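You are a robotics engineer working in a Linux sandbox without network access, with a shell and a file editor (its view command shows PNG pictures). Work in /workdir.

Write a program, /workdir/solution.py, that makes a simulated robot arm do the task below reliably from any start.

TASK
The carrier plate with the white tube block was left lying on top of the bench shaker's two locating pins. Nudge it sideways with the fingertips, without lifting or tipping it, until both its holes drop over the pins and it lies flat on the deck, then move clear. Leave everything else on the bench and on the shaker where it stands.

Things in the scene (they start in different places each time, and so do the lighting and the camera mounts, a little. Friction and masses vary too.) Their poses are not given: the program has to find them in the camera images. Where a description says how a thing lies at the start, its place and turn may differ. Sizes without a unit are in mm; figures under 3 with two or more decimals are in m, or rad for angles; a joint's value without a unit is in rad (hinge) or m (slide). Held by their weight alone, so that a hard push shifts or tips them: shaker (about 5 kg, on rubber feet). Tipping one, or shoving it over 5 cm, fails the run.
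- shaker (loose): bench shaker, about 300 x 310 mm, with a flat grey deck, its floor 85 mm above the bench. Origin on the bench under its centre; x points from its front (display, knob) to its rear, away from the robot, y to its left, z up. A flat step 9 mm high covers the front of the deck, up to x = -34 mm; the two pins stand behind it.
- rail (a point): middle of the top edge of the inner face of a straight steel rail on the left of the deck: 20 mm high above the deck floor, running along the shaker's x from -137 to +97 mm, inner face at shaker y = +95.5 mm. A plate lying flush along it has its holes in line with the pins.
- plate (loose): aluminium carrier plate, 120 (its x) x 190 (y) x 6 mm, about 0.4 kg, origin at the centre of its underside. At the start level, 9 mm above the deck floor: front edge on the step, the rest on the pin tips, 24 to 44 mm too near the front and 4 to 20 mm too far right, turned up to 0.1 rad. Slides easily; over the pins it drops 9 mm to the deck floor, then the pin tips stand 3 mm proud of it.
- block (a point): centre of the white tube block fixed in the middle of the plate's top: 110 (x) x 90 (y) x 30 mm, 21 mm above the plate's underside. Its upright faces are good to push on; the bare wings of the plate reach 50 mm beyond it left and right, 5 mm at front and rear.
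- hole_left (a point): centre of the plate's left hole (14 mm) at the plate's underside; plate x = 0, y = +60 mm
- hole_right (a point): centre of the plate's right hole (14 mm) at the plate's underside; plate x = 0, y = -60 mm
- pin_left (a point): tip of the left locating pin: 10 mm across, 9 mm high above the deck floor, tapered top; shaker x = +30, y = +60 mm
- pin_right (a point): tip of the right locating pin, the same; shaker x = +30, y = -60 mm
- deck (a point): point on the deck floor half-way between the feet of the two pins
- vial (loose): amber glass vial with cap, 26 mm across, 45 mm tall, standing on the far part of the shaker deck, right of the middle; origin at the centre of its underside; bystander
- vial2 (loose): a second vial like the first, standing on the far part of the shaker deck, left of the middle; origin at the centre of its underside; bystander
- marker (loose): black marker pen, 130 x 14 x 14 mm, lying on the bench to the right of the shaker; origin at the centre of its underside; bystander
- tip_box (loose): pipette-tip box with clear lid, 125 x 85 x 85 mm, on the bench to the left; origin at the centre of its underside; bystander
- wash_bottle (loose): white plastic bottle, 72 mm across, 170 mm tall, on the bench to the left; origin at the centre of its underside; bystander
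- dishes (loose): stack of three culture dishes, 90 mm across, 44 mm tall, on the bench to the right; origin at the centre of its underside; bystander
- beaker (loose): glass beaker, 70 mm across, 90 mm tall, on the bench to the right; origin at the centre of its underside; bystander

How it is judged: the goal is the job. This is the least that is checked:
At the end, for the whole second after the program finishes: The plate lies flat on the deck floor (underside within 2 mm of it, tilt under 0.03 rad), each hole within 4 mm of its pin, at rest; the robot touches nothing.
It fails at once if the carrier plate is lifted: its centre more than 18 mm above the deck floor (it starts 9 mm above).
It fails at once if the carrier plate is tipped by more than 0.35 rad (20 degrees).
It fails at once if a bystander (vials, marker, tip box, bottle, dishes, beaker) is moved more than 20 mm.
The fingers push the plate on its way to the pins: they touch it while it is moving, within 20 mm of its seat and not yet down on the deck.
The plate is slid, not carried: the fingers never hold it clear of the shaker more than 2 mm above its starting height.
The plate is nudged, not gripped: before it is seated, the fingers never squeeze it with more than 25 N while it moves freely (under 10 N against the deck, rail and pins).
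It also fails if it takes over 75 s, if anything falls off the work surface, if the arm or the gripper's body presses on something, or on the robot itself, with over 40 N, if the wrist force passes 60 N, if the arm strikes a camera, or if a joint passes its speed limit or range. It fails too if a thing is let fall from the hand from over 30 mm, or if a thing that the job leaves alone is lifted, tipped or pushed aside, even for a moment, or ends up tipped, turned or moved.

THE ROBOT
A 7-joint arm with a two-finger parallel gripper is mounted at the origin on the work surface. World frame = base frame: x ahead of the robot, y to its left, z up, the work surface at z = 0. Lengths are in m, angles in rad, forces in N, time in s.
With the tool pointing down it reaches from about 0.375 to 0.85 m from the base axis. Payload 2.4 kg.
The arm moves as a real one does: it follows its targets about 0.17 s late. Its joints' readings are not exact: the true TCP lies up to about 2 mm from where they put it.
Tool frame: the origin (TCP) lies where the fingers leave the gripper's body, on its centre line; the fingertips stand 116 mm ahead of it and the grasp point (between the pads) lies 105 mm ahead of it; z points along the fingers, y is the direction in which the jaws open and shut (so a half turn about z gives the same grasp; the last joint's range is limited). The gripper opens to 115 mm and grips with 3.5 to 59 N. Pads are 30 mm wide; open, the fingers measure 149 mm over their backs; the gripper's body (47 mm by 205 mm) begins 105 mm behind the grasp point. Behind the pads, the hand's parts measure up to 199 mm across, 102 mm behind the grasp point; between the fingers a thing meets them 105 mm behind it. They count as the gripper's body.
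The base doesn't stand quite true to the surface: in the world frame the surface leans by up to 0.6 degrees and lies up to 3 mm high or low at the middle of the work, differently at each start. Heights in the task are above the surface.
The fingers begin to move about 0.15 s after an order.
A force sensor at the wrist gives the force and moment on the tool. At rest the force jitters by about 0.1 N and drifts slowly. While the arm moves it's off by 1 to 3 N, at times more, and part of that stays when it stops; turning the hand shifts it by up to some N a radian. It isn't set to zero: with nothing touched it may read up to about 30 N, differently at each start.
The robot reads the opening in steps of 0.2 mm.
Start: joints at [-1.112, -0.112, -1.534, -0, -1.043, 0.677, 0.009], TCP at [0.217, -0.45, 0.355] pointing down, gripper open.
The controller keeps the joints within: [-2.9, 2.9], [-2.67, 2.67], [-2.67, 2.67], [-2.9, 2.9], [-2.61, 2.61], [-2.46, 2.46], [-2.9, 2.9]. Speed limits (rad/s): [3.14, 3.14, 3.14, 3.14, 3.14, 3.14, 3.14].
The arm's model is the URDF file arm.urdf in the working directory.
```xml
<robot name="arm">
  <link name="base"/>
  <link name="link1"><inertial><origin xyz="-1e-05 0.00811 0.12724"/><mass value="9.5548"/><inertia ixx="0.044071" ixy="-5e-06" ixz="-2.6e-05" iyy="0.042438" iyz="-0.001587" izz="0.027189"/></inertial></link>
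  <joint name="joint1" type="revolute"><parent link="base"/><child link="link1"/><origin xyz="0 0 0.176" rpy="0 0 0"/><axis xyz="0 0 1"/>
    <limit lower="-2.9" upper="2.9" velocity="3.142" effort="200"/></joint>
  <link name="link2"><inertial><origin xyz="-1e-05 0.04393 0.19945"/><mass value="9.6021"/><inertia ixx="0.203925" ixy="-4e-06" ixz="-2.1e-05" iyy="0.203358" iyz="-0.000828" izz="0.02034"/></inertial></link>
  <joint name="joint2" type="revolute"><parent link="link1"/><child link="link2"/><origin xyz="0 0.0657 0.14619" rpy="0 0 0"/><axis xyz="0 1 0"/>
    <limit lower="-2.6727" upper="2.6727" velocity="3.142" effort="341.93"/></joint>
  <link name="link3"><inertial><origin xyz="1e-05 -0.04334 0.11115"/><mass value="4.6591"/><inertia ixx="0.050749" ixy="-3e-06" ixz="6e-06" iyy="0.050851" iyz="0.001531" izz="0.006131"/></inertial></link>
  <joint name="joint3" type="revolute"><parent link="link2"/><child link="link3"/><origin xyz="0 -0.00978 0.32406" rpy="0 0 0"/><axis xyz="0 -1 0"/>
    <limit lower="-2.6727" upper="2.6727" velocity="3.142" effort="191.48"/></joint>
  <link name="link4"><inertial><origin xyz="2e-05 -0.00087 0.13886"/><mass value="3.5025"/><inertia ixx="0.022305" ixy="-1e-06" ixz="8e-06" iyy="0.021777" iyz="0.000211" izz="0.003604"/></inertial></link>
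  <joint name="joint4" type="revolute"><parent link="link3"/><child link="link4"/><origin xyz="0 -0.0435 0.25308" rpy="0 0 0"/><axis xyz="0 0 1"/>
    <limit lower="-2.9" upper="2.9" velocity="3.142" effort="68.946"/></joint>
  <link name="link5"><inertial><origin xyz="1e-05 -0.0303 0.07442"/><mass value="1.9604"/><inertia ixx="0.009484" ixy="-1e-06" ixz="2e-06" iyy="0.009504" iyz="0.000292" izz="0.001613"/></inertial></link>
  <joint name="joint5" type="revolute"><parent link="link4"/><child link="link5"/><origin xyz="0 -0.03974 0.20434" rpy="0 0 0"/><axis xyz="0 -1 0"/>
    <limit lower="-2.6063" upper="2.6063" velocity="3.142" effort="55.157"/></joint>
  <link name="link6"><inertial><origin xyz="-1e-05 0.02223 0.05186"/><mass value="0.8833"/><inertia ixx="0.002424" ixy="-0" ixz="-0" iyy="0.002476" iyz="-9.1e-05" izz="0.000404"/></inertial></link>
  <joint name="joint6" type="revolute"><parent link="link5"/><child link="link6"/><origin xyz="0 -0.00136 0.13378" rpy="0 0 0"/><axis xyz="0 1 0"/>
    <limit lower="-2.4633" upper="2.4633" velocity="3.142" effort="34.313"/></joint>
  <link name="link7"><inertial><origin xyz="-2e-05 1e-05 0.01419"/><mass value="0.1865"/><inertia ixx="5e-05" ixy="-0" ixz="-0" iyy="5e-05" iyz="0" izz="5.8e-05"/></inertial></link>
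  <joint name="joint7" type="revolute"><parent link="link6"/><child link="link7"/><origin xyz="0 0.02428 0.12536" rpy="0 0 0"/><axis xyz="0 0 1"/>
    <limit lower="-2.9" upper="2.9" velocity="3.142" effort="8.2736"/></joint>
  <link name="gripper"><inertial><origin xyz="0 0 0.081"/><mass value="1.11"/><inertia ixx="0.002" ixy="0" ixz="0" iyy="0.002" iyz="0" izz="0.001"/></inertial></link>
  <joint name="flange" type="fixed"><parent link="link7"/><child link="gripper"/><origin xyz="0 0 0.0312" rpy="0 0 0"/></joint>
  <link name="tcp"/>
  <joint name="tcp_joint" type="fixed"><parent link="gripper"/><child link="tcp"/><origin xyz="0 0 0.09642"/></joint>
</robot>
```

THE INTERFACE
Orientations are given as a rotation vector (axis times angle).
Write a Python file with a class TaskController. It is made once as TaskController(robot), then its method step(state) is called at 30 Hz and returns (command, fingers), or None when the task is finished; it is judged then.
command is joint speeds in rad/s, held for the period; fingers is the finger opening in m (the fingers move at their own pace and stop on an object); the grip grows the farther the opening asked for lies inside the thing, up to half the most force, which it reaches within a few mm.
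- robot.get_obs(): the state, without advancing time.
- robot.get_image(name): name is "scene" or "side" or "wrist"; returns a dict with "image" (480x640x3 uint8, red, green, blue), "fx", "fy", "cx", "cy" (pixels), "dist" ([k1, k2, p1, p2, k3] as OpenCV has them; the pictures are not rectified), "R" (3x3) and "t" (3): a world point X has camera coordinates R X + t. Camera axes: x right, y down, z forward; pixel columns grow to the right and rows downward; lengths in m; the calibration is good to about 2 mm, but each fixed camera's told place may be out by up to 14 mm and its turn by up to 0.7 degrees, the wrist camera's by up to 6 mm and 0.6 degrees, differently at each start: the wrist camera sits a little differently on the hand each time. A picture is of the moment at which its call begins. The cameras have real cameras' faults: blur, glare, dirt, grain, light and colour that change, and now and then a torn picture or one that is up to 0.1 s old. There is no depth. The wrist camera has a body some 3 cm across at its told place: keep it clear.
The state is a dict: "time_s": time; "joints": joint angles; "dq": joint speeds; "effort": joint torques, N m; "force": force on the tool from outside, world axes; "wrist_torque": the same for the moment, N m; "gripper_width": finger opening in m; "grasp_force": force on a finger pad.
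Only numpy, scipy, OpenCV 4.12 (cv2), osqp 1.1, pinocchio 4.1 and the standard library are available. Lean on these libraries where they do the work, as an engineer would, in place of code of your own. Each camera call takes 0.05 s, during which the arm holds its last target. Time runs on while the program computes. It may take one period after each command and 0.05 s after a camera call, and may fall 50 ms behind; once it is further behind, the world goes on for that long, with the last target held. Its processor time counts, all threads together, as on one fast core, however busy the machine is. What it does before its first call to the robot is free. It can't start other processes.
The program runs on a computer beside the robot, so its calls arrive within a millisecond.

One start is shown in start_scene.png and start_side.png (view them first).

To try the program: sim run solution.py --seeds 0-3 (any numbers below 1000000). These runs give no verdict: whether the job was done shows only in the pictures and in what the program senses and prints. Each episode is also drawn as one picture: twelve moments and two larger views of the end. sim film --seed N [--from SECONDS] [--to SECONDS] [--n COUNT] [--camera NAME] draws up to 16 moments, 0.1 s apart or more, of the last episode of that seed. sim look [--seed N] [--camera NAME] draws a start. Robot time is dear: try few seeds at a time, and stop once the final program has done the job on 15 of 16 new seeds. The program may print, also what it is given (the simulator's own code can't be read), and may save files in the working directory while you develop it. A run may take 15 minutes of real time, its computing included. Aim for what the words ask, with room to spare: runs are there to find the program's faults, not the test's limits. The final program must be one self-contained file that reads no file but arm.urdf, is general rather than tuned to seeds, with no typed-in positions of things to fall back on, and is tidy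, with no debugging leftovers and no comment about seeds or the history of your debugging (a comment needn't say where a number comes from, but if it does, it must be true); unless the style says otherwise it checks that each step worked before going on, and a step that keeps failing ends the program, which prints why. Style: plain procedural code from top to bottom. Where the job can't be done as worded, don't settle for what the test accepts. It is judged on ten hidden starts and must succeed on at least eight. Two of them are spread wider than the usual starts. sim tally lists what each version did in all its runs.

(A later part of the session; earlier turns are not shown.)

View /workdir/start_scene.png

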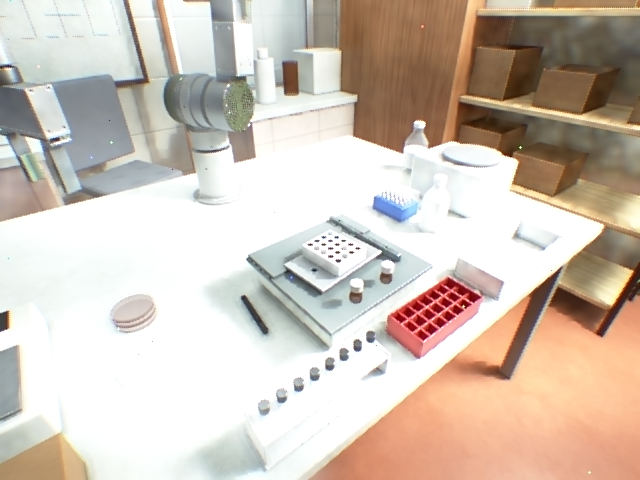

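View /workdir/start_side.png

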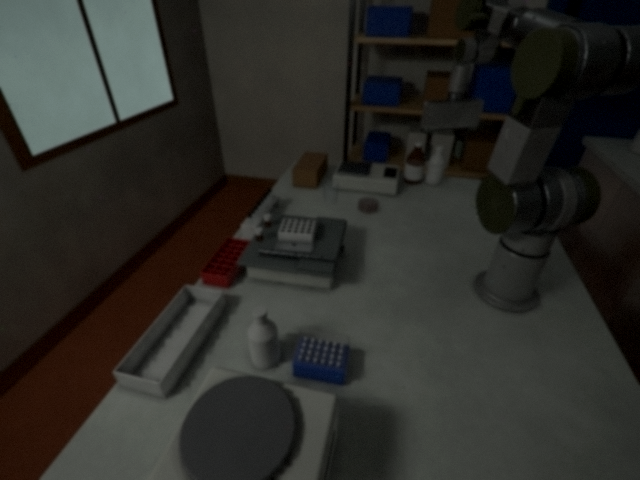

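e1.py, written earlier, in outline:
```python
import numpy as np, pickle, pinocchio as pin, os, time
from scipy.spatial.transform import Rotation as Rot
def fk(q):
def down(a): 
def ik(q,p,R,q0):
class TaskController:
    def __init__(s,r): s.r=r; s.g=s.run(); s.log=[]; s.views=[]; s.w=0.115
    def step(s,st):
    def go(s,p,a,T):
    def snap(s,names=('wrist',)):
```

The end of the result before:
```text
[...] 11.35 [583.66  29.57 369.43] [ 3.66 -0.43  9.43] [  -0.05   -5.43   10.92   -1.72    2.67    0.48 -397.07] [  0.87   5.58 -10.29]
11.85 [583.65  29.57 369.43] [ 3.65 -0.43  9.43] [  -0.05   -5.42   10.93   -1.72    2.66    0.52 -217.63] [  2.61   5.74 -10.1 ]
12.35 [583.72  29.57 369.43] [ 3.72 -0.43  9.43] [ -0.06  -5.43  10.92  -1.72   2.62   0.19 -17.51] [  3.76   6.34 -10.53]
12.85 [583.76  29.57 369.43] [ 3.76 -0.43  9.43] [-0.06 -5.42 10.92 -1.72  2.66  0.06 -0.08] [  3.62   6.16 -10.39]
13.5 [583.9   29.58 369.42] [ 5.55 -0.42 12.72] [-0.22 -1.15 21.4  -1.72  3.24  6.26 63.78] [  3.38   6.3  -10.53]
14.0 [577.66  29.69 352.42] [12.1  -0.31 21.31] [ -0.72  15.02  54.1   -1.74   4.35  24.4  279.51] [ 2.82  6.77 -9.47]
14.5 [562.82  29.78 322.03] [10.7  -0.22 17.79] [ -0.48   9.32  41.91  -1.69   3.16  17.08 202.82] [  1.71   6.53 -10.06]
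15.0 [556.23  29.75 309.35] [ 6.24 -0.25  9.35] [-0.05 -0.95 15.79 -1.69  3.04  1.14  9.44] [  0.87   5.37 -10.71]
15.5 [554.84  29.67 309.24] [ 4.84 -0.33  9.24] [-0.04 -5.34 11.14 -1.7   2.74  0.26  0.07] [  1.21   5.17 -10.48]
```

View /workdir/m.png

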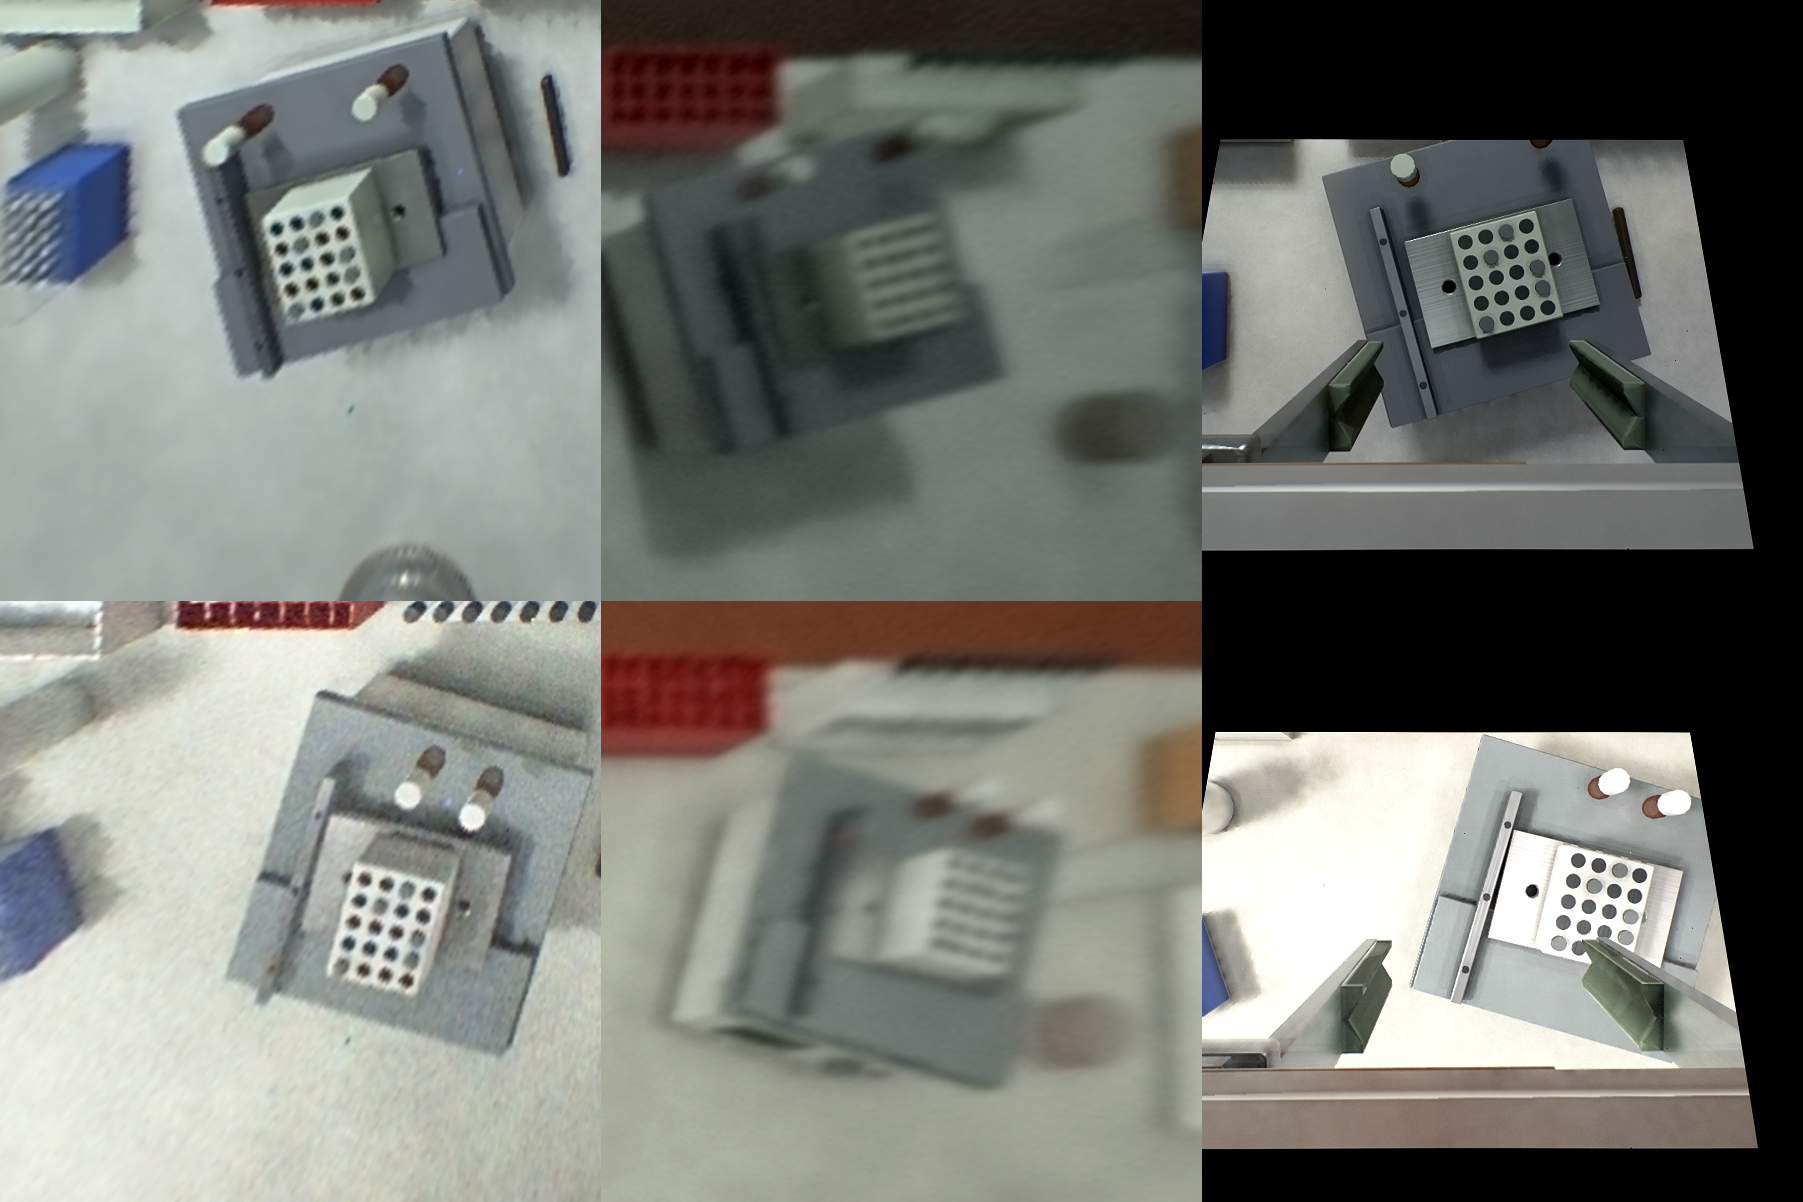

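```bash
cd /workdir; cat > vis.py <<'E'
import cv2, numpy as np
from scipy.optimize import least_squares
import pinocchio as pin
def pose(x=0.,y=0.,z=0.,yaw=0.,roll=0.,pitch=0.):
    return pin.SE3(pin.rpy.rpyToMatrix(roll,pitch,yaw),np.array([x,y,z],float))
def project(frame,mount,body,points):
    view=pose(*mount)*pin.SE3(np.array(frame['R']),np.array(frame['t']))*body
    K=np.array([[frame['fx'],0,frame['cx']],[0,frame['fy'],frame['cy']],[0,0,1]])
    return cv2.projectPoints(np.asarray(points,float),pin.log3(view.rotation),view.translation,K,np.array(frame['dist']))[0].reshape(-1,2)
def top_view(frame,mount,body,half,res):
    nx,ny=int(half[0]/res),int(half[1]/res)
    X,Y=np.meshgrid(np.arange(-nx,nx+1)*res,np.arange(-ny,ny+1)*res)
    uv=project(frame,mount,body,np.stack([X,Y,0*X],-1).reshape(-1,3)).reshape(*X.shape,2).astype('f')
    return cv2.remap(frame['image'],uv,None,cv2.INTER_CUBIC)
E
cat > a2.py <<'E'
import pickle
from vis import *
from e1 import fk
np.set_printoptions(precision=2,suppress=True,linewidth=200)
# bundle adjustment with free pattern geometry
def disc(f,m,body,p,r,reach):
    res=.00025; h=1.4*r
    im=top_view(f,m,body*pose(*p),(h+reach,)*2,res).mean(2).astype('f')
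    n=int(h/res); g=np.arange(-n,n+1)*res; t=np.clip((np.hypot(*np.meshgrid(g,g))-r)/.001,-.5,.5).astype('f')
    s=cv2.matchTemplate(im,t,cv2.TM_CCOEFF_NORMED); _,v,_,(i,j)=cv2.minMaxLoc(s); c=s.shape[0]//2
    return project(f,m,body,[np.array(p)+[(i-c)*res,(j-c)*res,0]])[0],v
for k,(bx,by,a) in enumerate([(.623,-.004,.27),(.598,-.104,-.25)]):
    v,l=pickle.load(open(f'd/e1_{k}.pkl','rb'))
    for w in v[1:]:
        p,R=fk(w['st']['joints']); f=w['wrist']; print('handeye',R.T@(-f['R'].T@f['t']-p)*1e3)
    # initial poses by template search per view
    obs=[]
    wells=np.array([(i*.021,j*.021,.036) for i in range(-2,3) for j in (-1.5,-.5,.5,1.5)])
    for vi,w in enumerate(v[1:]):
        f=w['wrist']; best=(0,)
        g=np.arange(-52,53)*.001; X,Y=np.meshgrid(g,g[10:-10]); t=np.min([np.hypot(X-p[0],Y-p[1]) for p in wells],0); t=np.clip((t-.007)/.001,-.5,.5).astype('f')
        for aa in a+np.arange(-.08,.08,.01):
            im=top_view(f,np.zeros(6),pose(bx,by,.13,aa),(.072,.062),.001).mean(2).astype('f')
            s=cv2.matchTemplate(im,t,cv2.TM_CCOEFF_NORMED); _,sc,_,(i,j)=cv2.minMaxLoc(s)
            if sc>best[0]: best=(sc,pose(bx,by,.094,aa)*pose((i-s.shape[1]//2)*.001,(j-s.shape[0]//2)*.001))
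        B=best[1]; print(vi,best[0],B.translation*1e3)
        for n,p in enumerate(wells):
            if n in (3,4,8,14,17): continue
            u,s=disc(f,np.zeros(6),B,p,.007,.004)
            if s>.85: obs.append((vi,n,u))
        for n,p in enumerate([(0,.06,.006),(0,-.06,.006)]):
            u,s=disc(f,np.zeros(6),B,p,.007,.004)
            if s>.85: obs.append((vi,20+n,u))
        if vi==1: 
            o=[top_view(f,np.zeros(6),B*pose(z=z),(.2,.2),.0005) for z in (.036,.011)]
            for x in o:
                for q in range(0,801,100): x[q,::8]=(255,0,0); x[::8,q]=(255,0,0)
            cv2.imwrite(f'm{k}.png',np.hstack(o)[::-1,:,::-1])
    def res(x):
        P=np.vstack([wells*[x[12],x[13],1],[(0,.06,.006),(0,-.06,.006)]])
        return np.r_[np.concatenate([project(v[1+vi]['wrist'],x[:6],pose(*x[6:12]),[P[n]])[0]-u for vi,n,u in obs]),x[:3]/.01,x[3:6]/.02]
    r=least_squares(res,np.r_[np.zeros(6),bx,by,.094,a,0,0,1,1],loss='soft_l1',x_scale=.001)
    print(len(obs),r.x*1e3,r.x[12:]*21,np.std(r.fun))
E
python3 a2.py
```

View /workdir/m0.png

```text
handeye [-68.92  17.18 -76.36]
handeye [-68.88  17.17 -76.32]
handeye [-68.87  17.17 -76.32]
handeye [-68.88  17.16 -76.31]
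handeye [-68.86  17.17 -76.29]
0 0.9178162217140198 [624.93  -3.49  94.  ]
1 0.8927280306816101 [625.19  -4.45  94.  ]
2 0.8653422594070435 [623.58 -10.06  94.  ]
3 0.8917046785354614 [631.49  -4.93  94.  ]
4 0.8767225742340088 [626.16  -4.2   94.  ]
82 [  -3.43    0.91    0.15   -1.86   -4.74   -2.2   627.86   -8.16   94.6   254.82    0.8     0.81 1000.69 1000.31] [21.01 21.01] 0.13575082967139243
handeye [-68.92  17.18 -76.36]
handeye [-68.88  17.17 -76.32]
handeye [-68.87  17.17 -76.31]
handeye [-68.88  17.17 -76.31]
handeye [-68.86  17.17 -76.3 ]
0 0.9274708032608032 [591.89 -95.3   94.  ]
1 0.786258339881897 [ 613.   -101.35   94.  ]
2 0.8162675499916077 [ 596.74 -100.62   94.  ]
3 0.8903679251670837 [594.79 -91.89  94.  ]
4 0.8766510486602783 [592.39 -97.48  94.  ]
70 [   2.4     1.6     2.19  -16.78   -3.62   -4.81  593.83  -94.24  100.61 -254.87    2.61    6.65  996.42  995.41] [20.92 20.9 ] 5.938615372017782
```

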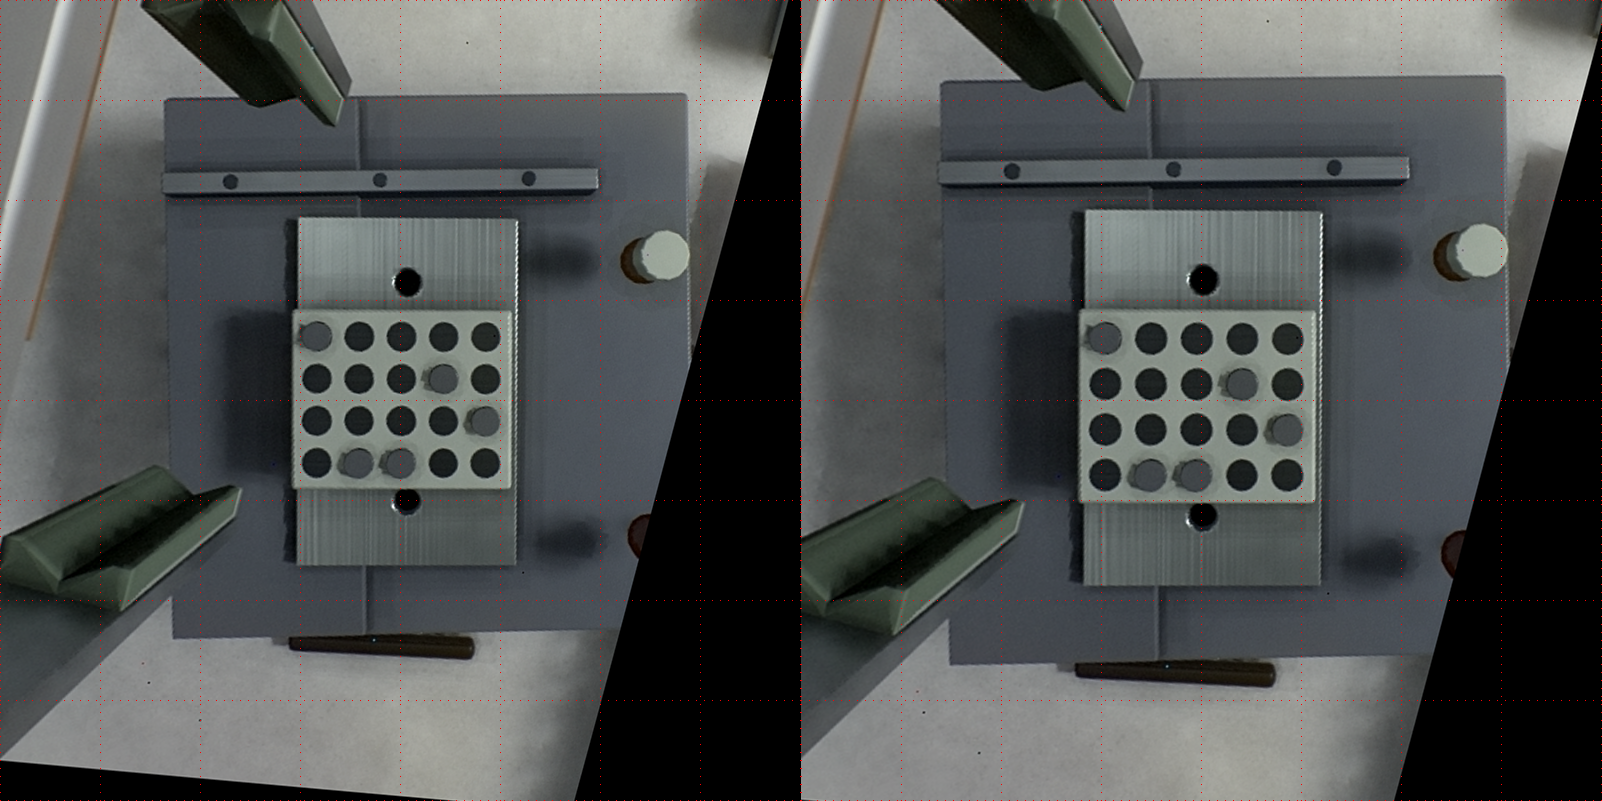

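```bash
cd /workdir; cat > a3.py <<'E'
import pickle
from vis import *
np.set_printoptions(precision=1,suppress=True,linewidth=200)
v,l=pickle.load(open('d/e1_0.pkl','rb'))
m=np.array([-3.43,.91,.15,-1.86,-4.74,-2.2])*1e-3; B=pose(.62786,-.00816,.0946,.25482,.0008,.0008)
o=[]
for k in (2,3,4,5):
    x=top_view(v[k]['wrist'],m,B*pose(-.014,.115,.011,.013),(.13,.015),.0002)
    g=x.mean(2); print(k); print(g[30:125:2,400:560].mean(1))
    x=np.clip(x*1.6,0,255).astype('u1')
    for q in range(0,1301,50): x[::6,q]=(255,0,0)
    x[75,::6]=(255,0,0)
    o.append(x[::-1])
a=cv2.resize(v[4]['scene']['image'][90:220,250:380],None,fx=5,fy=5,interpolation=cv2.INTER_CUBIC)
b=cv2.resize(v[5]['wrist']['image'][260:390,300:430],None,fx=5,fy=5,interpolation=cv2.INTER_CUBIC)
cv2.imwrite('m.png',np.vstack([np.vstack(o)[:,:1300],np.hstack([a,b])])[...,::-1])
E
python3 a3.py
```

View /workdir/m.png

```text
2
[ 39.9  26.2  14.1   9.5  10.9  17.3  31.8  55.6  81.8  99.8 105.9 104.7 102.5 101.1 100.5 100.1  99.3  98.9  99.1  99.4  99.4  99.2  99.   99.2  99.6 100.  100.1 100.3 100.3  99.6  99.1 100.  101.6
  98.1  84.1  64.2  49.9  45.9  47.2  49.2  51.8  54.2  56.   57.9  59.7  60.3  59.7  59.5]
3
[ 52.2  50.4  49.5  48.7  47.2  45.5  47.7  60.2  81.6  99.1 105.4 106.  106.4 106.5 106.4 106.2 106.3 106.2 105.7 104.7 103.8 103.9 104.8 105.7 106.4 106.1 104.7 103.6 104.3 107.  109.5 111.  112.4
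 111.3  99.1  74.3  51.   41.2  41.5  43.9  46.3  48.9  52.4  56.   58.5  59.6  59.5  59.2]
4
[ 15.3  15.7  14.8  13.9  16.2  26.4  47.4  74.4  98.2 111.  113.  109.9 106.  103.5 102.3 101.4 100.7 100.7 101.8 103.  103.6 103.2 102.7 102.6 103.3 104.9 107.  108.3 107.5 104.9 102.6 102.7 103.
  98.7  87.9  74.6  65.5  62.3  62.9  64.6  66.3  67.5  68.2  69.2  71.   73.4  75.5  76.9]
5
[35.7 20.4  9.8  8.5  9.2 12.2 22.8 43.9 72.4 93.7 99.  96.7 94.7 93.7 93.4 93.4 93.  92.4 92.4 93.  93.4 93.2 92.8 92.6 92.9 93.7 94.4 94.5 94.3 93.3 91.8 91.6 94.1 95.3 84.4 61.5 44.8 42.4 44.6
 45.5 47.2 49.6 51.5 53.6 55.4 55.6 55.4 55.1]
```

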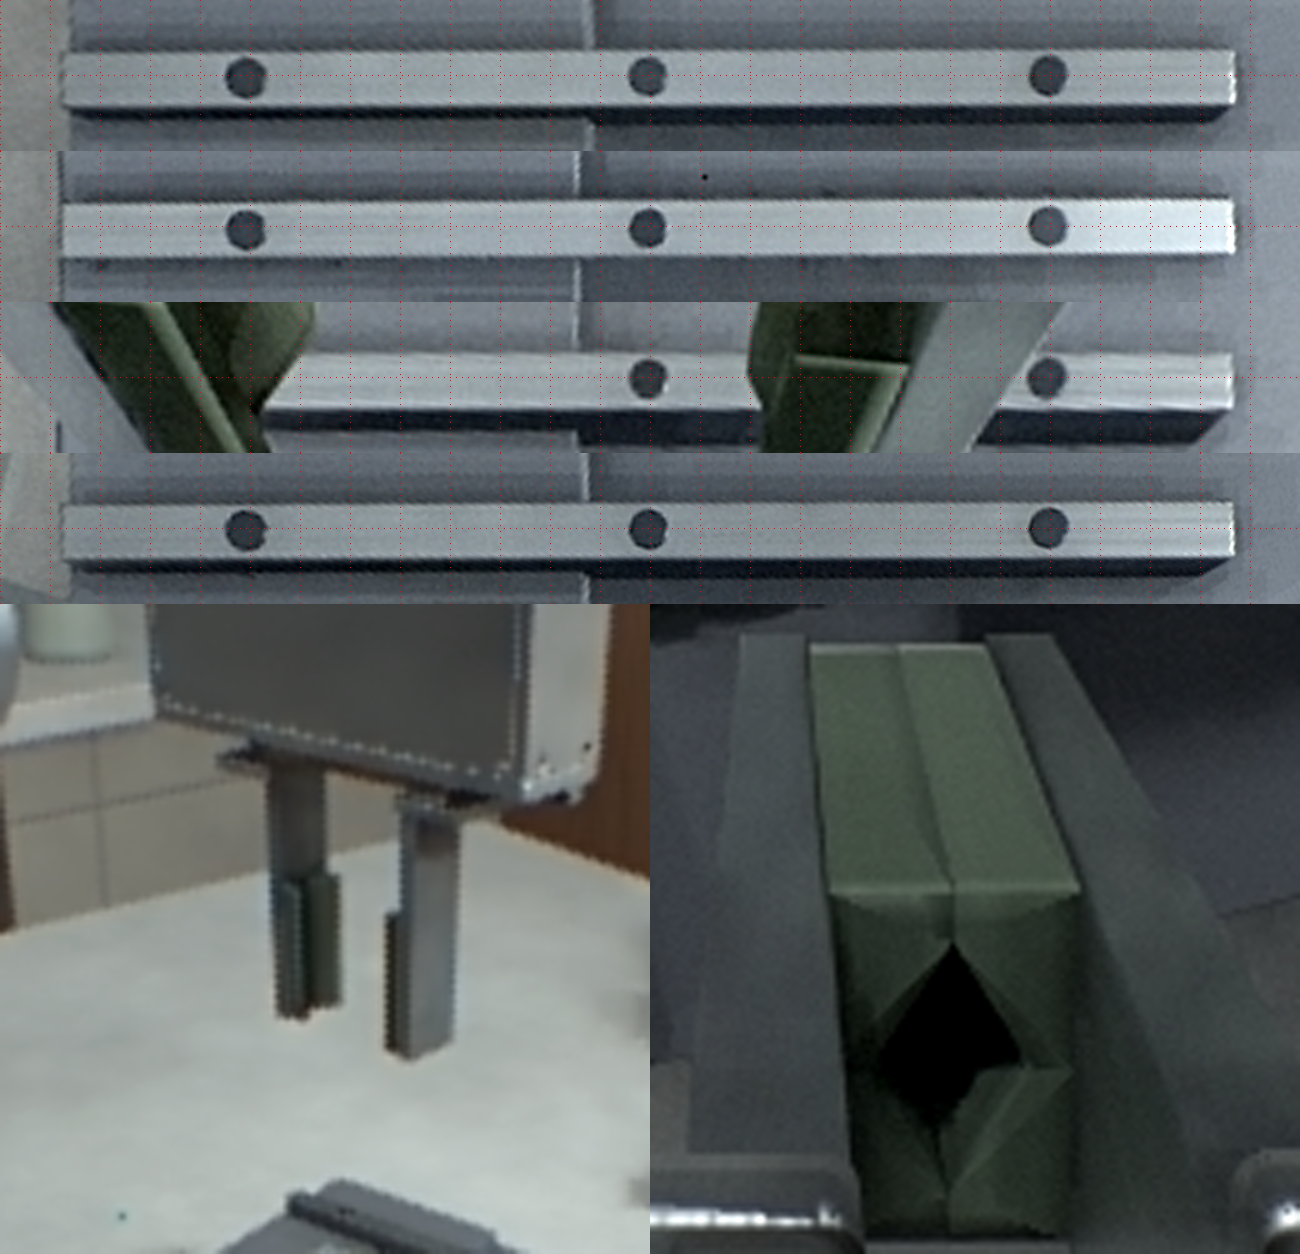

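```bash
cd /workdir; cat > solution.py <<'E'
"""Seat the carrier plate on the shaker's locating pins by nudging it with the fingertips.

The plate is located by the grid of wells in its tube block, the shaker by the three
screws in its rail. The edges of the two parted fingers push the block, first to the
left until the plate lies along the rail, then to the rear until it drops over the pins.

Frames (pinocchio SE3, metres):
  deck  - the shaker's frame, raised to the deck floor
  plate - centre of the plate's underside, given in the deck frame
  hand  - midway between the fingertips, z up, x towards the wrist camera's side
A pose in numbers is (x, y, z, yaw, roll, pitch).
"""
from types import SimpleNamespace

import cv2
import numpy as np
import pinocchio as pin
from scipy.optimize import least_squares

# Robot
DT = 1 / 30
MODEL = pin.buildModelFromUrdf("arm.urdf")
DATA = MODEL.createData()
TCP = MODEL.getFrameId("tcp")
TCP_TO_HAND = pin.SE3(np.diag([-1.0, 1.0, -1.0]), np.array([0.0, 0.0, 0.116]))
JOINT_RANGE = MODEL.upperPositionLimit - 0.05
MAX_JOINT_SPEED = 2.5
FINGER_HALF_WIDTH = 0.015
OPENING = 0.05

# Shaker and plate
DECK_HEIGHT = 0.085
PIN_HEIGHT = 0.009
SEAT_X = 0.030
FLUSH_Y = 0.0005
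START_OFFSET = (-0.034, -0.012)  # middle of the range in which the plate starts, from its seat
BLOCK_HALF_X, BLOCK_HALF_Y = 0.055, 0.045
HOLES = np.array([[0.0, 0.060, 0.0], [0.0, -0.060, 0.0]])
PINS = HOLES + [SEAT_X, 0.0, 0.0]

# Dark discs that mark the two parts; their sizes and spacing were measured in wrist pictures
WELLS = SimpleNamespace(
    points=np.array([[0.021 * i, 0.021 * (j - 1.5), 0.036] for i in range(-2, 3) for j in range(4)]),
    radius=0.007, rim=0.003)
SCREWS = SimpleNamespace(
    points=np.array([[x, 0.101, 0.0205] for x in (-0.100, -0.020, 0.060)]),
    radius=0.004, rim=0.0012)
MIN_DISC_SCORE = 0.6
MIN_WELLS = 17  # a grid matched one row off has at most 16
PIXEL_SIGMA = 0.3

# How far each unknown may lie from its prior; rows: camera mount, deck, plate
SURVEY_SIGMA = np.array([[0.003, 0.003, 0.003, 0.006, 0.006, 0.006],
                         [0.050, 0.050, 0.002, 0.300, 0.006, 0.006],
                         [0.050, 0.050, 0.0003, 0.300, 0.002, 0.002]])
TRACK_SIGMA = np.array([[0.0, 0.0, 0.0, 0.0, 0.0, 0.0],
                        [0.001, 0.001, 0.001, 0.003, 0.002, 0.002],
                        [0.050, 0.050, 0.020, 0.300, 0.050, 0.100]])

# Looking: hand poses in the deck frame that show the block and the rail clear of the fingers
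HIGH_VIEW = (-0.085, 0.0, 0.25, 0.0)
FRONT_VIEW = (-0.085, 0.0, 0.135, 0.0)
SIDE_VIEW = (0.0, -0.05, 0.145, np.pi / 2)

# Pushing
PUSH_HEIGHT = 0.025  # fingertips above the deck floor: over the plate's wings, below the block's top
HOVER_HEIGHT = 0.075
STANDOFF = 0.014
PUSH_SPEED, CREEP_SPEED = 0.012, 0.003
STOP_FORCE = 5.0
RAIL_LEAN = 0.015  # the push to the rear leans this much towards the rail
TRIES = 3


class Failure(Exception):
    """A step did not work; the message says why."""


def pose(x=0.0, y=0.0, z=0.0, yaw=0.0, roll=0.0, pitch=0.0):
    return pin.SE3(pin.rpy.rpyToMatrix(roll, pitch, yaw), np.array([x, y, z], float))


def numbers(frame):
    roll, pitch, yaw = pin.rpy.matrixToRpy(frame.rotation)
    return np.r_[frame.translation, yaw, roll, pitch]


def transform(frame, points):
    return points @ frame.rotation.T + frame.translation


# ---------------------------------------------------------------- vision

def take_picture(robot, name):
    shot = robot.get_image(name)
    return SimpleNamespace(
        grey=cv2.cvtColor(shot["image"], cv2.COLOR_RGB2GRAY).astype(np.float32),
        K=np.array([[shot["fx"], 0, shot["cx"]], [0, shot["fy"], shot["cy"]], [0, 0, 1]]),
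        dist=np.array(shot["dist"], float),
        from_world=pin.SE3(np.array(shot["R"], float), np.array(shot["t"], float)))


def project(picture, mount, body, points):
    """Pixels of a body's points; mount is the correction to the camera's told pose."""
    seen = transform(mount * picture.from_world * body, points)
    return cv2.projectPoints(seen, np.zeros(3), np.zeros(3), picture.K, picture.dist)[0].reshape(-1, 2)


def disc_maps(picture, mount, plane, half, step, pattern):
    """Likeness to one of the pattern's discs, and its contrast, on a grid about a plane's origin."""
    n = int(round((pattern.radius + pattern.rim) / step))
    ticks = np.arange(-n, n + 1) * step
    distance = np.hypot(*np.meshgrid(ticks, ticks))
    disc = np.clip((distance - pattern.radius) / max(step, 0.001), -0.5, 0.5).astype(np.float32)

    nx, ny = (np.asarray(half) / step).astype(int) + n
    view = mount * picture.from_world * plane * pose(-nx * step, -ny * step)
    grid_to_camera = np.column_stack([view.rotation[:, :2] * step, view.translation])
    maps = cv2.initUndistortRectifyMap(picture.K, picture.dist, np.linalg.inv(grid_to_camera), np.eye(3),
                                       (2 * nx + 1, 2 * ny + 1), cv2.CV_32FC1)
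    top_view = cv2.remap(picture.grey, *maps, cv2.INTER_CUBIC)
    return (cv2.matchTemplate(top_view, disc, cv2.TM_CCOEFF_NORMED),
            cv2.matchTemplate(top_view, disc, cv2.TM_CCOEFF))


def match_pattern(picture, mount, guess, pattern, reach, turn, step=0.001):
    """Shift and turn the guessed pose to where the pattern fits best; return that pose and its score."""
    centre = pattern.points.mean(axis=0)
    offsets = pattern.points - centre
    size = np.linalg.norm(offsets, axis=1).max()
    plane = guess * pose(*centre)
    likeness, _ = disc_maps(picture, mount, plane, np.add(reach, size + 2 * step), step, pattern)
    likeness = np.maximum(likeness, 0)
    nx, ny = (np.asarray(reach) / step).astype(int)
    corner = np.array(likeness.shape[::-1]) // 2 - (nx, ny)

    best_score, best = -1.0, None
    for yaw in np.arange(-turn, turn, step / size):
        cells = corner + np.rint(transform(pose(yaw=yaw), offsets)[:, :2] / step).astype(int)
        total = sum(likeness[j:j + 2 * ny + 1, i:i + 2 * nx + 1] for i, j in cells)
        _, score, _, (i, j) = cv2.minMaxLoc(total)
        if score > best_score:
            best_score, best = score, pose((i - nx) * step, (j - ny) * step, 0.0, yaw)
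    return plane * best * pose(*-centre), best_score / len(offsets)


def find_discs(picture, mount, body, pattern, reach=0.004, step=0.0002):
    """Find the pattern's discs near their expected places; return their points, pixels and contrasts."""
    found = []
    for point in pattern.points:
        likeness, contrast = disc_maps(picture, mount, body * pose(*point), (reach, reach), step, pattern)
        _, score, _, (i, j) = cv2.minMaxLoc(likeness)
        shift = np.array([i, j]) - len(likeness) // 2
        if score > MIN_DISC_SCORE and np.abs(shift).max() < len(likeness) // 2:
            pixel = project(picture, mount, body, point + np.r_[shift * step, 0.0][None])[0]
            found.append(np.r_[point, pixel, contrast[j, i]])
    return np.reshape(found, (-1, 6))


def fit_poses(views, prior, sigma):
    """Fit camera mount, deck and plate to the discs seen; return them and the typical pixel error."""
    def pixel_errors(estimate):
        mount, deck, plate = (pose(*row) for row in estimate)
        return np.concatenate([(project(view.picture, mount, body, discs[:, :3]) - discs[:, 3:5]).ravel()
                               for view in views
                               for body, discs in ((deck * plate, view.wells), (deck, view.screws))
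                               if len(discs)])

    def unpack(deviation):
        return prior + sigma * deviation.reshape(prior.shape)

    result = least_squares(lambda d: np.r_[pixel_errors(unpack(d)) / PIXEL_SIGMA, d], np.zeros(prior.size),
                           loss="soft_l1", f_scale=2.0, x_scale="jac", max_nfev=40)
    estimate = unpack(result.x)
    return estimate, np.median(np.abs(pixel_errors(estimate)))


def find_block_roughly(arm):
    """Search the arm's working area in the scene camera; return a first estimate of all the poses."""
    area = pose(0.6, 0.0, DECK_HEIGHT + PIN_HEIGHT)
    for _ in range(2 * TRIES):
        picture = take_picture(arm.robot, "scene")
        plate, score = match_pattern(picture, pose(), area, WELLS, (0.25, 0.35), 1.0, step=0.002)
        if score > 0.45:
            on_deck = pose(SEAT_X + START_OFFSET[0], START_OFFSET[1], PIN_HEIGHT)
            return np.array([np.zeros(6), numbers(plate * on_deck.inverse()), numbers(on_deck)])
        yield from hold(arm, 0.3)
    raise Failure("the tube block is not to be seen in the scene camera")


def observe(arm, estimate, reach, turn, min_screws):
    """Take a wrist picture and find the wells and screws within reach and turn of the estimate."""
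    mount, deck, plate = (pose(*row) for row in estimate)
    for _ in range(TRIES):
        picture = take_picture(arm.robot, "wrist")
        plate_seen, _ = match_pattern(picture, mount, deck * plate, WELLS, (reach, reach), turn)
        wells = find_discs(picture, mount, plate_seen, WELLS)
        deck_seen = deck
        if min_screws == len(SCREWS.points):
            deck_seen, _ = match_pattern(picture, mount, plate_seen * plate.inverse(), SCREWS, (0.035, 0.03), 0.22)
        screws = find_discs(picture, mount, deck_seen, SCREWS)
        if len(wells) >= MIN_WELLS and len(screws) >= min_screws:
            empty = wells[:, 5] > 0.8 * np.median(wells[:, 5])  # tube caps are paler and stand proud
            return SimpleNamespace(picture=picture, wells=wells[empty], screws=screws,
                                   deck=deck_seen, plate=deck_seen.inverse() * plate_seen)
        yield from hold(arm, 0.3)
    raise Failure(f"the wrist camera shows only {len(wells)} wells and {len(screws)} rail screws")


def survey(arm, estimate):
    """Look from three poses, to locate deck and plate and to calibrate the wrist camera's mount."""
    views = []
    for viewpoint in (HIGH_VIEW, FRONT_VIEW, SIDE_VIEW):
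        yield from move(arm, pose(*estimate[1]) * pose(*viewpoint))
        if views:
            views.append((yield from observe(arm, estimate, 0.018, 0.08, min_screws=0)))
        else:
            views.append((yield from observe(arm, estimate, 0.06, 0.2, min_screws=3)))
            prior = np.array([np.zeros(6), numbers(views[0].deck), numbers(views[0].plate)])
        estimate, error = fit_poses(views, prior, SURVEY_SIGMA)
    if error > 1.0:
        raise Failure(f"the wrist views disagree by {error:.1f} pixels")
    return estimate


def track(arm, estimate):
    """Look from where the hand is and return the estimate with the plate's present pose."""
    for _ in range(TRIES):
        view = yield from observe(arm, estimate, 0.05, 0.2, min_screws=0)
        fitted, error = fit_poses([view], np.array([*estimate[:2], numbers(view.plate)]), TRACK_SIGMA)
        if error < 1.0:
            return np.array([*estimate[:2], fitted[2]])
        yield from hold(arm, 0.3)
    raise Failure("the plate's pose cannot be fitted to the wrist picture")


# ---------------------------------------------------------------- motion

def hand_pose(joints):
    pin.framesForwardKinematics(MODEL, DATA, joints)
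    return DATA.oMf[TCP] * TCP_TO_HAND


def steer(arm, hand):
    """One period's command that takes the joint targets to the given hand pose."""
    goal = hand * TCP_TO_HAND.inverse()
    joints = arm.target.copy()
    for _ in range(3):
        pin.framesForwardKinematics(MODEL, DATA, joints)
        error = pin.log6(DATA.oMf[TCP].actInv(goal)).vector
        jacobian = pin.computeFrameJacobian(MODEL, DATA, joints, TCP, pin.LOCAL)
        joints += jacobian.T @ np.linalg.solve(jacobian @ jacobian.T + 1e-5 * np.eye(6), error)
    speeds = (joints - arm.target) / DT
    if np.any(np.abs(joints) > JOINT_RANGE) or np.abs(speeds).max() > MAX_JOINT_SPEED:
        raise Failure("the hand's path leaves the arm's reach")
    arm.target = joints
    return speeds


def hold(arm, seconds):
    """Stand still; return the mean wrist force meanwhile."""
    forces = []
    for _ in range(round(seconds / DT)):
        yield np.zeros(MODEL.nv)
        forces.append(arm.state["force"])
    return np.mean(forces, axis=0)


def move(arm, goal, speed=0.25, max_force=20.0, settle=0.6):
    """Move the hand in a straight line through free space, backing off if it meets something."""
    start, rest_force = hand_pose(arm.target), np.array(arm.state["force"])
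    shift = goal.translation - start.translation
    turn = pin.log3(goal.rotation @ start.rotation.T)
    steps = round(max(0.5, np.linalg.norm(shift) / speed, np.linalg.norm(turn) / 0.9) / DT)
    path = [pin.SE3(pin.exp3(s * turn) @ start.rotation, start.translation + s * shift)
            for s in (1 - np.cos(np.linspace(0, np.pi, steps + 1))) / 2]
    for k in range(1, len(path)):
        yield steer(arm, path[k])
        if np.linalg.norm(arm.state["force"] - rest_force) > max_force:
            for hand in path[:k][::-1][:15]:
                yield steer(arm, hand)
            raise Failure("the hand met something on its way")
    yield from hold(arm, settle)
    if settle >= 0.6:
        arm.target = np.array(arm.state["joints"])  # at rest the joints stand at the controller's targets


def push(arm, distance, speed, rest_force, lean=0.0):
    """Advance the hand along its x; if the plate resists, ease off and return True."""
    start = hand_pose(arm.target)
    for s in np.linspace(0, distance, int(max(distance, 0) / speed / DT) + 2)[1:]:
        yield steer(arm, start * pose(s, lean * s))
        if (rest_force - arm.state["force"]) @ start.rotation[:, 0] > STOP_FORCE:
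            yield steer(arm, start * pose(s - 0.3 * speed, lean * s))
            return True
    return False


# ---------------------------------------------------------------- the job

def lower_beside_block(arm, estimate, heading, half_depth):
    """Put the fingertips down before the block's face that is pushed to move it along heading."""
    deck, (x, y) = pose(*estimate[1]), estimate[2, :2]
    spot = deck * pose(x, y, 0.0, heading) * pose(-half_depth - FINGER_HALF_WIDTH - STANDOFF)
    yield from move(arm, spot * pose(z=HOVER_HEIGHT), speed=0.12, settle=0.3)
    yield from move(arm, spot * pose(z=PUSH_HEIGHT), speed=0.035, max_force=8.0, settle=0.4)
    return (yield from hold(arm, 0.3))


def withdraw(arm, estimate):
    """Back away from the block, rise, and look at the result."""
    yield from move(arm, hand_pose(arm.target) * pose(-0.008), speed=0.02, max_force=30.0, settle=0.2)
    yield from move(arm, hand_pose(arm.target) * pose(z=HOVER_HEIGHT - PUSH_HEIGHT), speed=0.08, settle=0.1)
    yield from move(arm, pose(*estimate[1]) * pose(*FRONT_VIEW), speed=0.12)
    return (yield from track(arm, estimate))


def push_to_rail(arm, estimate):
    """Push the plate to the left until the rail is felt."""
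    rest_force = yield from lower_beside_block(arm, estimate, np.pi / 2, BLOCK_HALF_Y)
    travel = STANDOFF + FLUSH_Y - estimate[2, 1]
    if not (yield from push(arm, travel - 0.004, PUSH_SPEED, rest_force)):
        yield from push(arm, 0.009, CREEP_SPEED, rest_force)
    return (yield from withdraw(arm, estimate))


def push_to_pins(arm, estimate):
    """Push the plate along the rail, measuring the last stretch with the camera, until it drops."""
    rest_force = yield from lower_beside_block(arm, estimate, 0.0, BLOCK_HALF_X)
    travel = STANDOFF + SEAT_X - estimate[2, 0]
    blocked = yield from push(arm, travel - 0.008, PUSH_SPEED, rest_force, RAIL_LEAN)
    for _ in range(2 * TRIES):
        yield from hold(arm, 0.5)
        estimate = yield from track(arm, estimate)
        remaining = SEAT_X - estimate[2, 0]
        if blocked or remaining < 0.0005 or is_seated(estimate[2]):
            break
        blocked = yield from push(arm, remaining, CREEP_SPEED, rest_force, RAIL_LEAN)
    return (yield from withdraw(arm, estimate))


def hole_offsets(plate):
    return transform(pose(*plate), HOLES) - PINS


def is_seated(plate):
    offsets = hole_offsets(plate)
    return (np.linalg.norm(offsets[:, :2], axis=1).max() < 0.003
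            and plate[2] < 0.002 and np.hypot(*plate[4:]) < 0.03)


def is_along_rail(plate):
    return abs(plate[1] - FLUSH_Y) < 0.0015 and abs(plate[3]) < 0.02


def describe(plate):
    return (f"plate {1000 * (plate[0] - SEAT_X):+.1f}, {1000 * plate[1]:+.1f}, {1000 * plate[2]:+.1f} mm from "
            f"its seat, turned {plate[3]:+.3f} rad, tilted {np.hypot(*plate[4:]):.3f} rad")


def run(arm):
    arm.target = np.array(arm.state["joints"])
    try:
        estimate = yield from find_block_roughly(arm)
        estimate = yield from survey(arm, estimate)
        print("Found:", describe(estimate[2]))
        for _ in range(TRIES + 1):
            if estimate[2, 0] > SEAT_X + 0.003:
                raise Failure("the plate has gone past the pins: " + describe(estimate[2]))
            if is_along_rail(estimate[2]):
                estimate = yield from push_to_pins(arm, estimate)
                print("Pushed to the pins:", describe(estimate[2]))
            else:
                estimate = yield from push_to_rail(arm, estimate)
                print("Pushed to the rail:", describe(estimate[2]))
            if is_seated(estimate[2]):
                print("Done: the plate is seated and the hand is clear.")
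                return
        raise Failure("the plate does not drop over the pins: " + describe(estimate[2]))
    except Failure as reason:
        print("Stopped:", reason)


class TaskController:
    def __init__(self, robot):
        self.arm = SimpleNamespace(robot=robot, state=None, target=None)
        self.commands = run(self.arm)

    def step(self, state):
        self.arm.state = state
        speeds = next(self.commands, None)
        return None if speeds is None else (speeds, OPENING)
E
cat > t1.py <<'E'
import pickle,time
from solution import *
np.set_printoptions(precision=2,suppress=True,linewidth=200)
def drive(g):
    try:
        while True: next(g)
    except StopIteration as e: return e.value
class R:
    def get_image(s,n): return s.v[n]
for k in (0,1):
    v,l=pickle.load(open(f'd/e1_{k}.pkl','rb')); r=R(); arm=SimpleNamespace(robot=r,state=v[0]['st'])
    r.v=v[0]; t=time.process_time(); e=drive(find_block_roughly(arm)); print(e*1e3,time.process_time()-t)
    views=[]
    for i in (1,2,3,4,5):
        r.v=v[i]; t=time.process_time()
        try: w=drive(observe(arm,e,.06,.2,3) if i==1 else observe(arm,e,.018,.08,0))
        except Failure as f: print(i,f); continue
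        if i==1: prior=np.array([np.zeros(6),numbers(w.deck),numbers(w.plate)])
        views.append(w); e,err=fit_poses(views,prior,SURVEY_SIGMA); print(i,len(w.wells),len(w.screws),e.ravel()*1e3,err,time.process_time()-t)
    for i in (1,2,5):
        r.v=v[i]
        try: print(describe(drive(track(arm,e))[2]))
        except Failure as f: print(f)
E
python3 t1.py; for s in $(seq 6 45); do sim look --seed $s --camera scene >/dev/null; done; ls pics | wc -l
```

```text
[[  0.     0.     0.     0.     0.     0.  ]
 [638.82  -3.38  85.   257.14   0.    -0.  ]
 [ -4.   -12.     9.     0.     0.    -0.  ]] 0.14007432000000009
1 15 3 [  0.     0.17  -0.81  -0.05  -1.06  -0.25 628.53  11.52  85.37 272.93   0.63   0.86  -7.24 -13.78   9.   -17.22   0.01   0.04] 0.04561312983970822 0.38940984999999984
2 15 3 [  0.01   0.12  -0.58  -0.45  -4.73  -2.01 630.34  10.6   85.26 272.83  -0.52   2.02  -7.36 -13.76   9.02 -16.81   0.01   0.14] 0.047411874562087064 0.40700274000000025
3 14 3 [ -3.42   0.98  -0.24   0.36  -4.67  -2.31 631.26   7.18  85.2  274.48   0.03   4.88  -7.53 -13.83   9.04 -17.73   0.18   0.3 ] 0.04623810033942277 0.5021867200000001
4 15 2 [ -3.42   1.01  -0.18   0.38  -4.55  -2.27 631.22   7.17  85.2  274.38  -0.63   6.    -7.54 -13.84   9.08 -17.65   0.3    0.24] 0.05158732479942785 0.5643059690000003
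5 15 3 [ -3.66   0.95  -0.27  -2.52  -4.86  -1.55 631.14   7.01  85.2  271.01  -0.02   6.26  -7.53 -13.79   9.09 -17.53   0.43   0.13] 0.05489620659776051 0.7643059499999998
plate -37.3, -13.7, +9.3 mm from its seat, turned -0.017 rad, tilted 0.006 rad
plate -37.5, -13.4, +9.4 mm from its seat, turned -0.018 rad, tilted 0.010 rad
plate -37.6, -13.8, +9.0 mm from its seat, turned -0.017 rad, tilted 0.003 rad
[[   0.      0.      0.      0.      0.      0.  ]
 [ 578.72  -75.28   85.   -238.1     0.      0.  ]
 [  -4.    -12.      9.      0.      0.     -0.  ]] 0.11984748199999995
1 15 3 [   0.01    0.44   -2.3    -0.3    -1.32   -1.5   592.19  -88.01   86.01 -283.81    2.41    1.55    2.29   -6.1     8.98   46.14    0.09    0.04] 0.04242454746581359 0.38730094800000003
2 11 3 [   0.04    0.51   -2.79   -1.49   -4.21   -8.07  593.63  -91.35   86.2  -284.16    2.22    0.81    2.22   -5.99    8.99   45.75    0.07   -0.11] 0.04005521010893176 0.41119400699999975
3 12 0 [   3.33    2.35   -2.3    -2.16   -4.15   -7.93  595.4   -88.01   86.21 -284.94    2.66    1.61    2.2    -6.01    8.99   45.7     0.13   -0.01] 0.048820196611274014 0.5132743260000003
4 15 3 [   3.19    2.34   -2.44   -2.12   -4.2    -7.69  595.36  -88.06   86.2  -285.46    2.37    2.95    2.18   -5.91    9.02   46.08    0.22    0.05] 0.04965960137889169 0.593492307
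5 15 2 [   3.13    2.43   -2.36   -3.28   -4.01   -7.49  595.25  -88.04   86.2  -286.72    3.1     1.82    2.22   -5.94    9.02   46.2     0.32   -0.16] 0.05831141924113581 0.5886022640000004
plate -27.7, -6.0, +8.9 mm from its seat, turned +0.048 rad, tilted 0.005 rad
plate -27.8, -6.0, +8.6 mm from its seat, turned +0.044 rad, tilted 0.003 rad
plate -27.9, -5.9, +9.1 mm from its seat, turned +0.044 rad, tilted 0.003 rad
50
```

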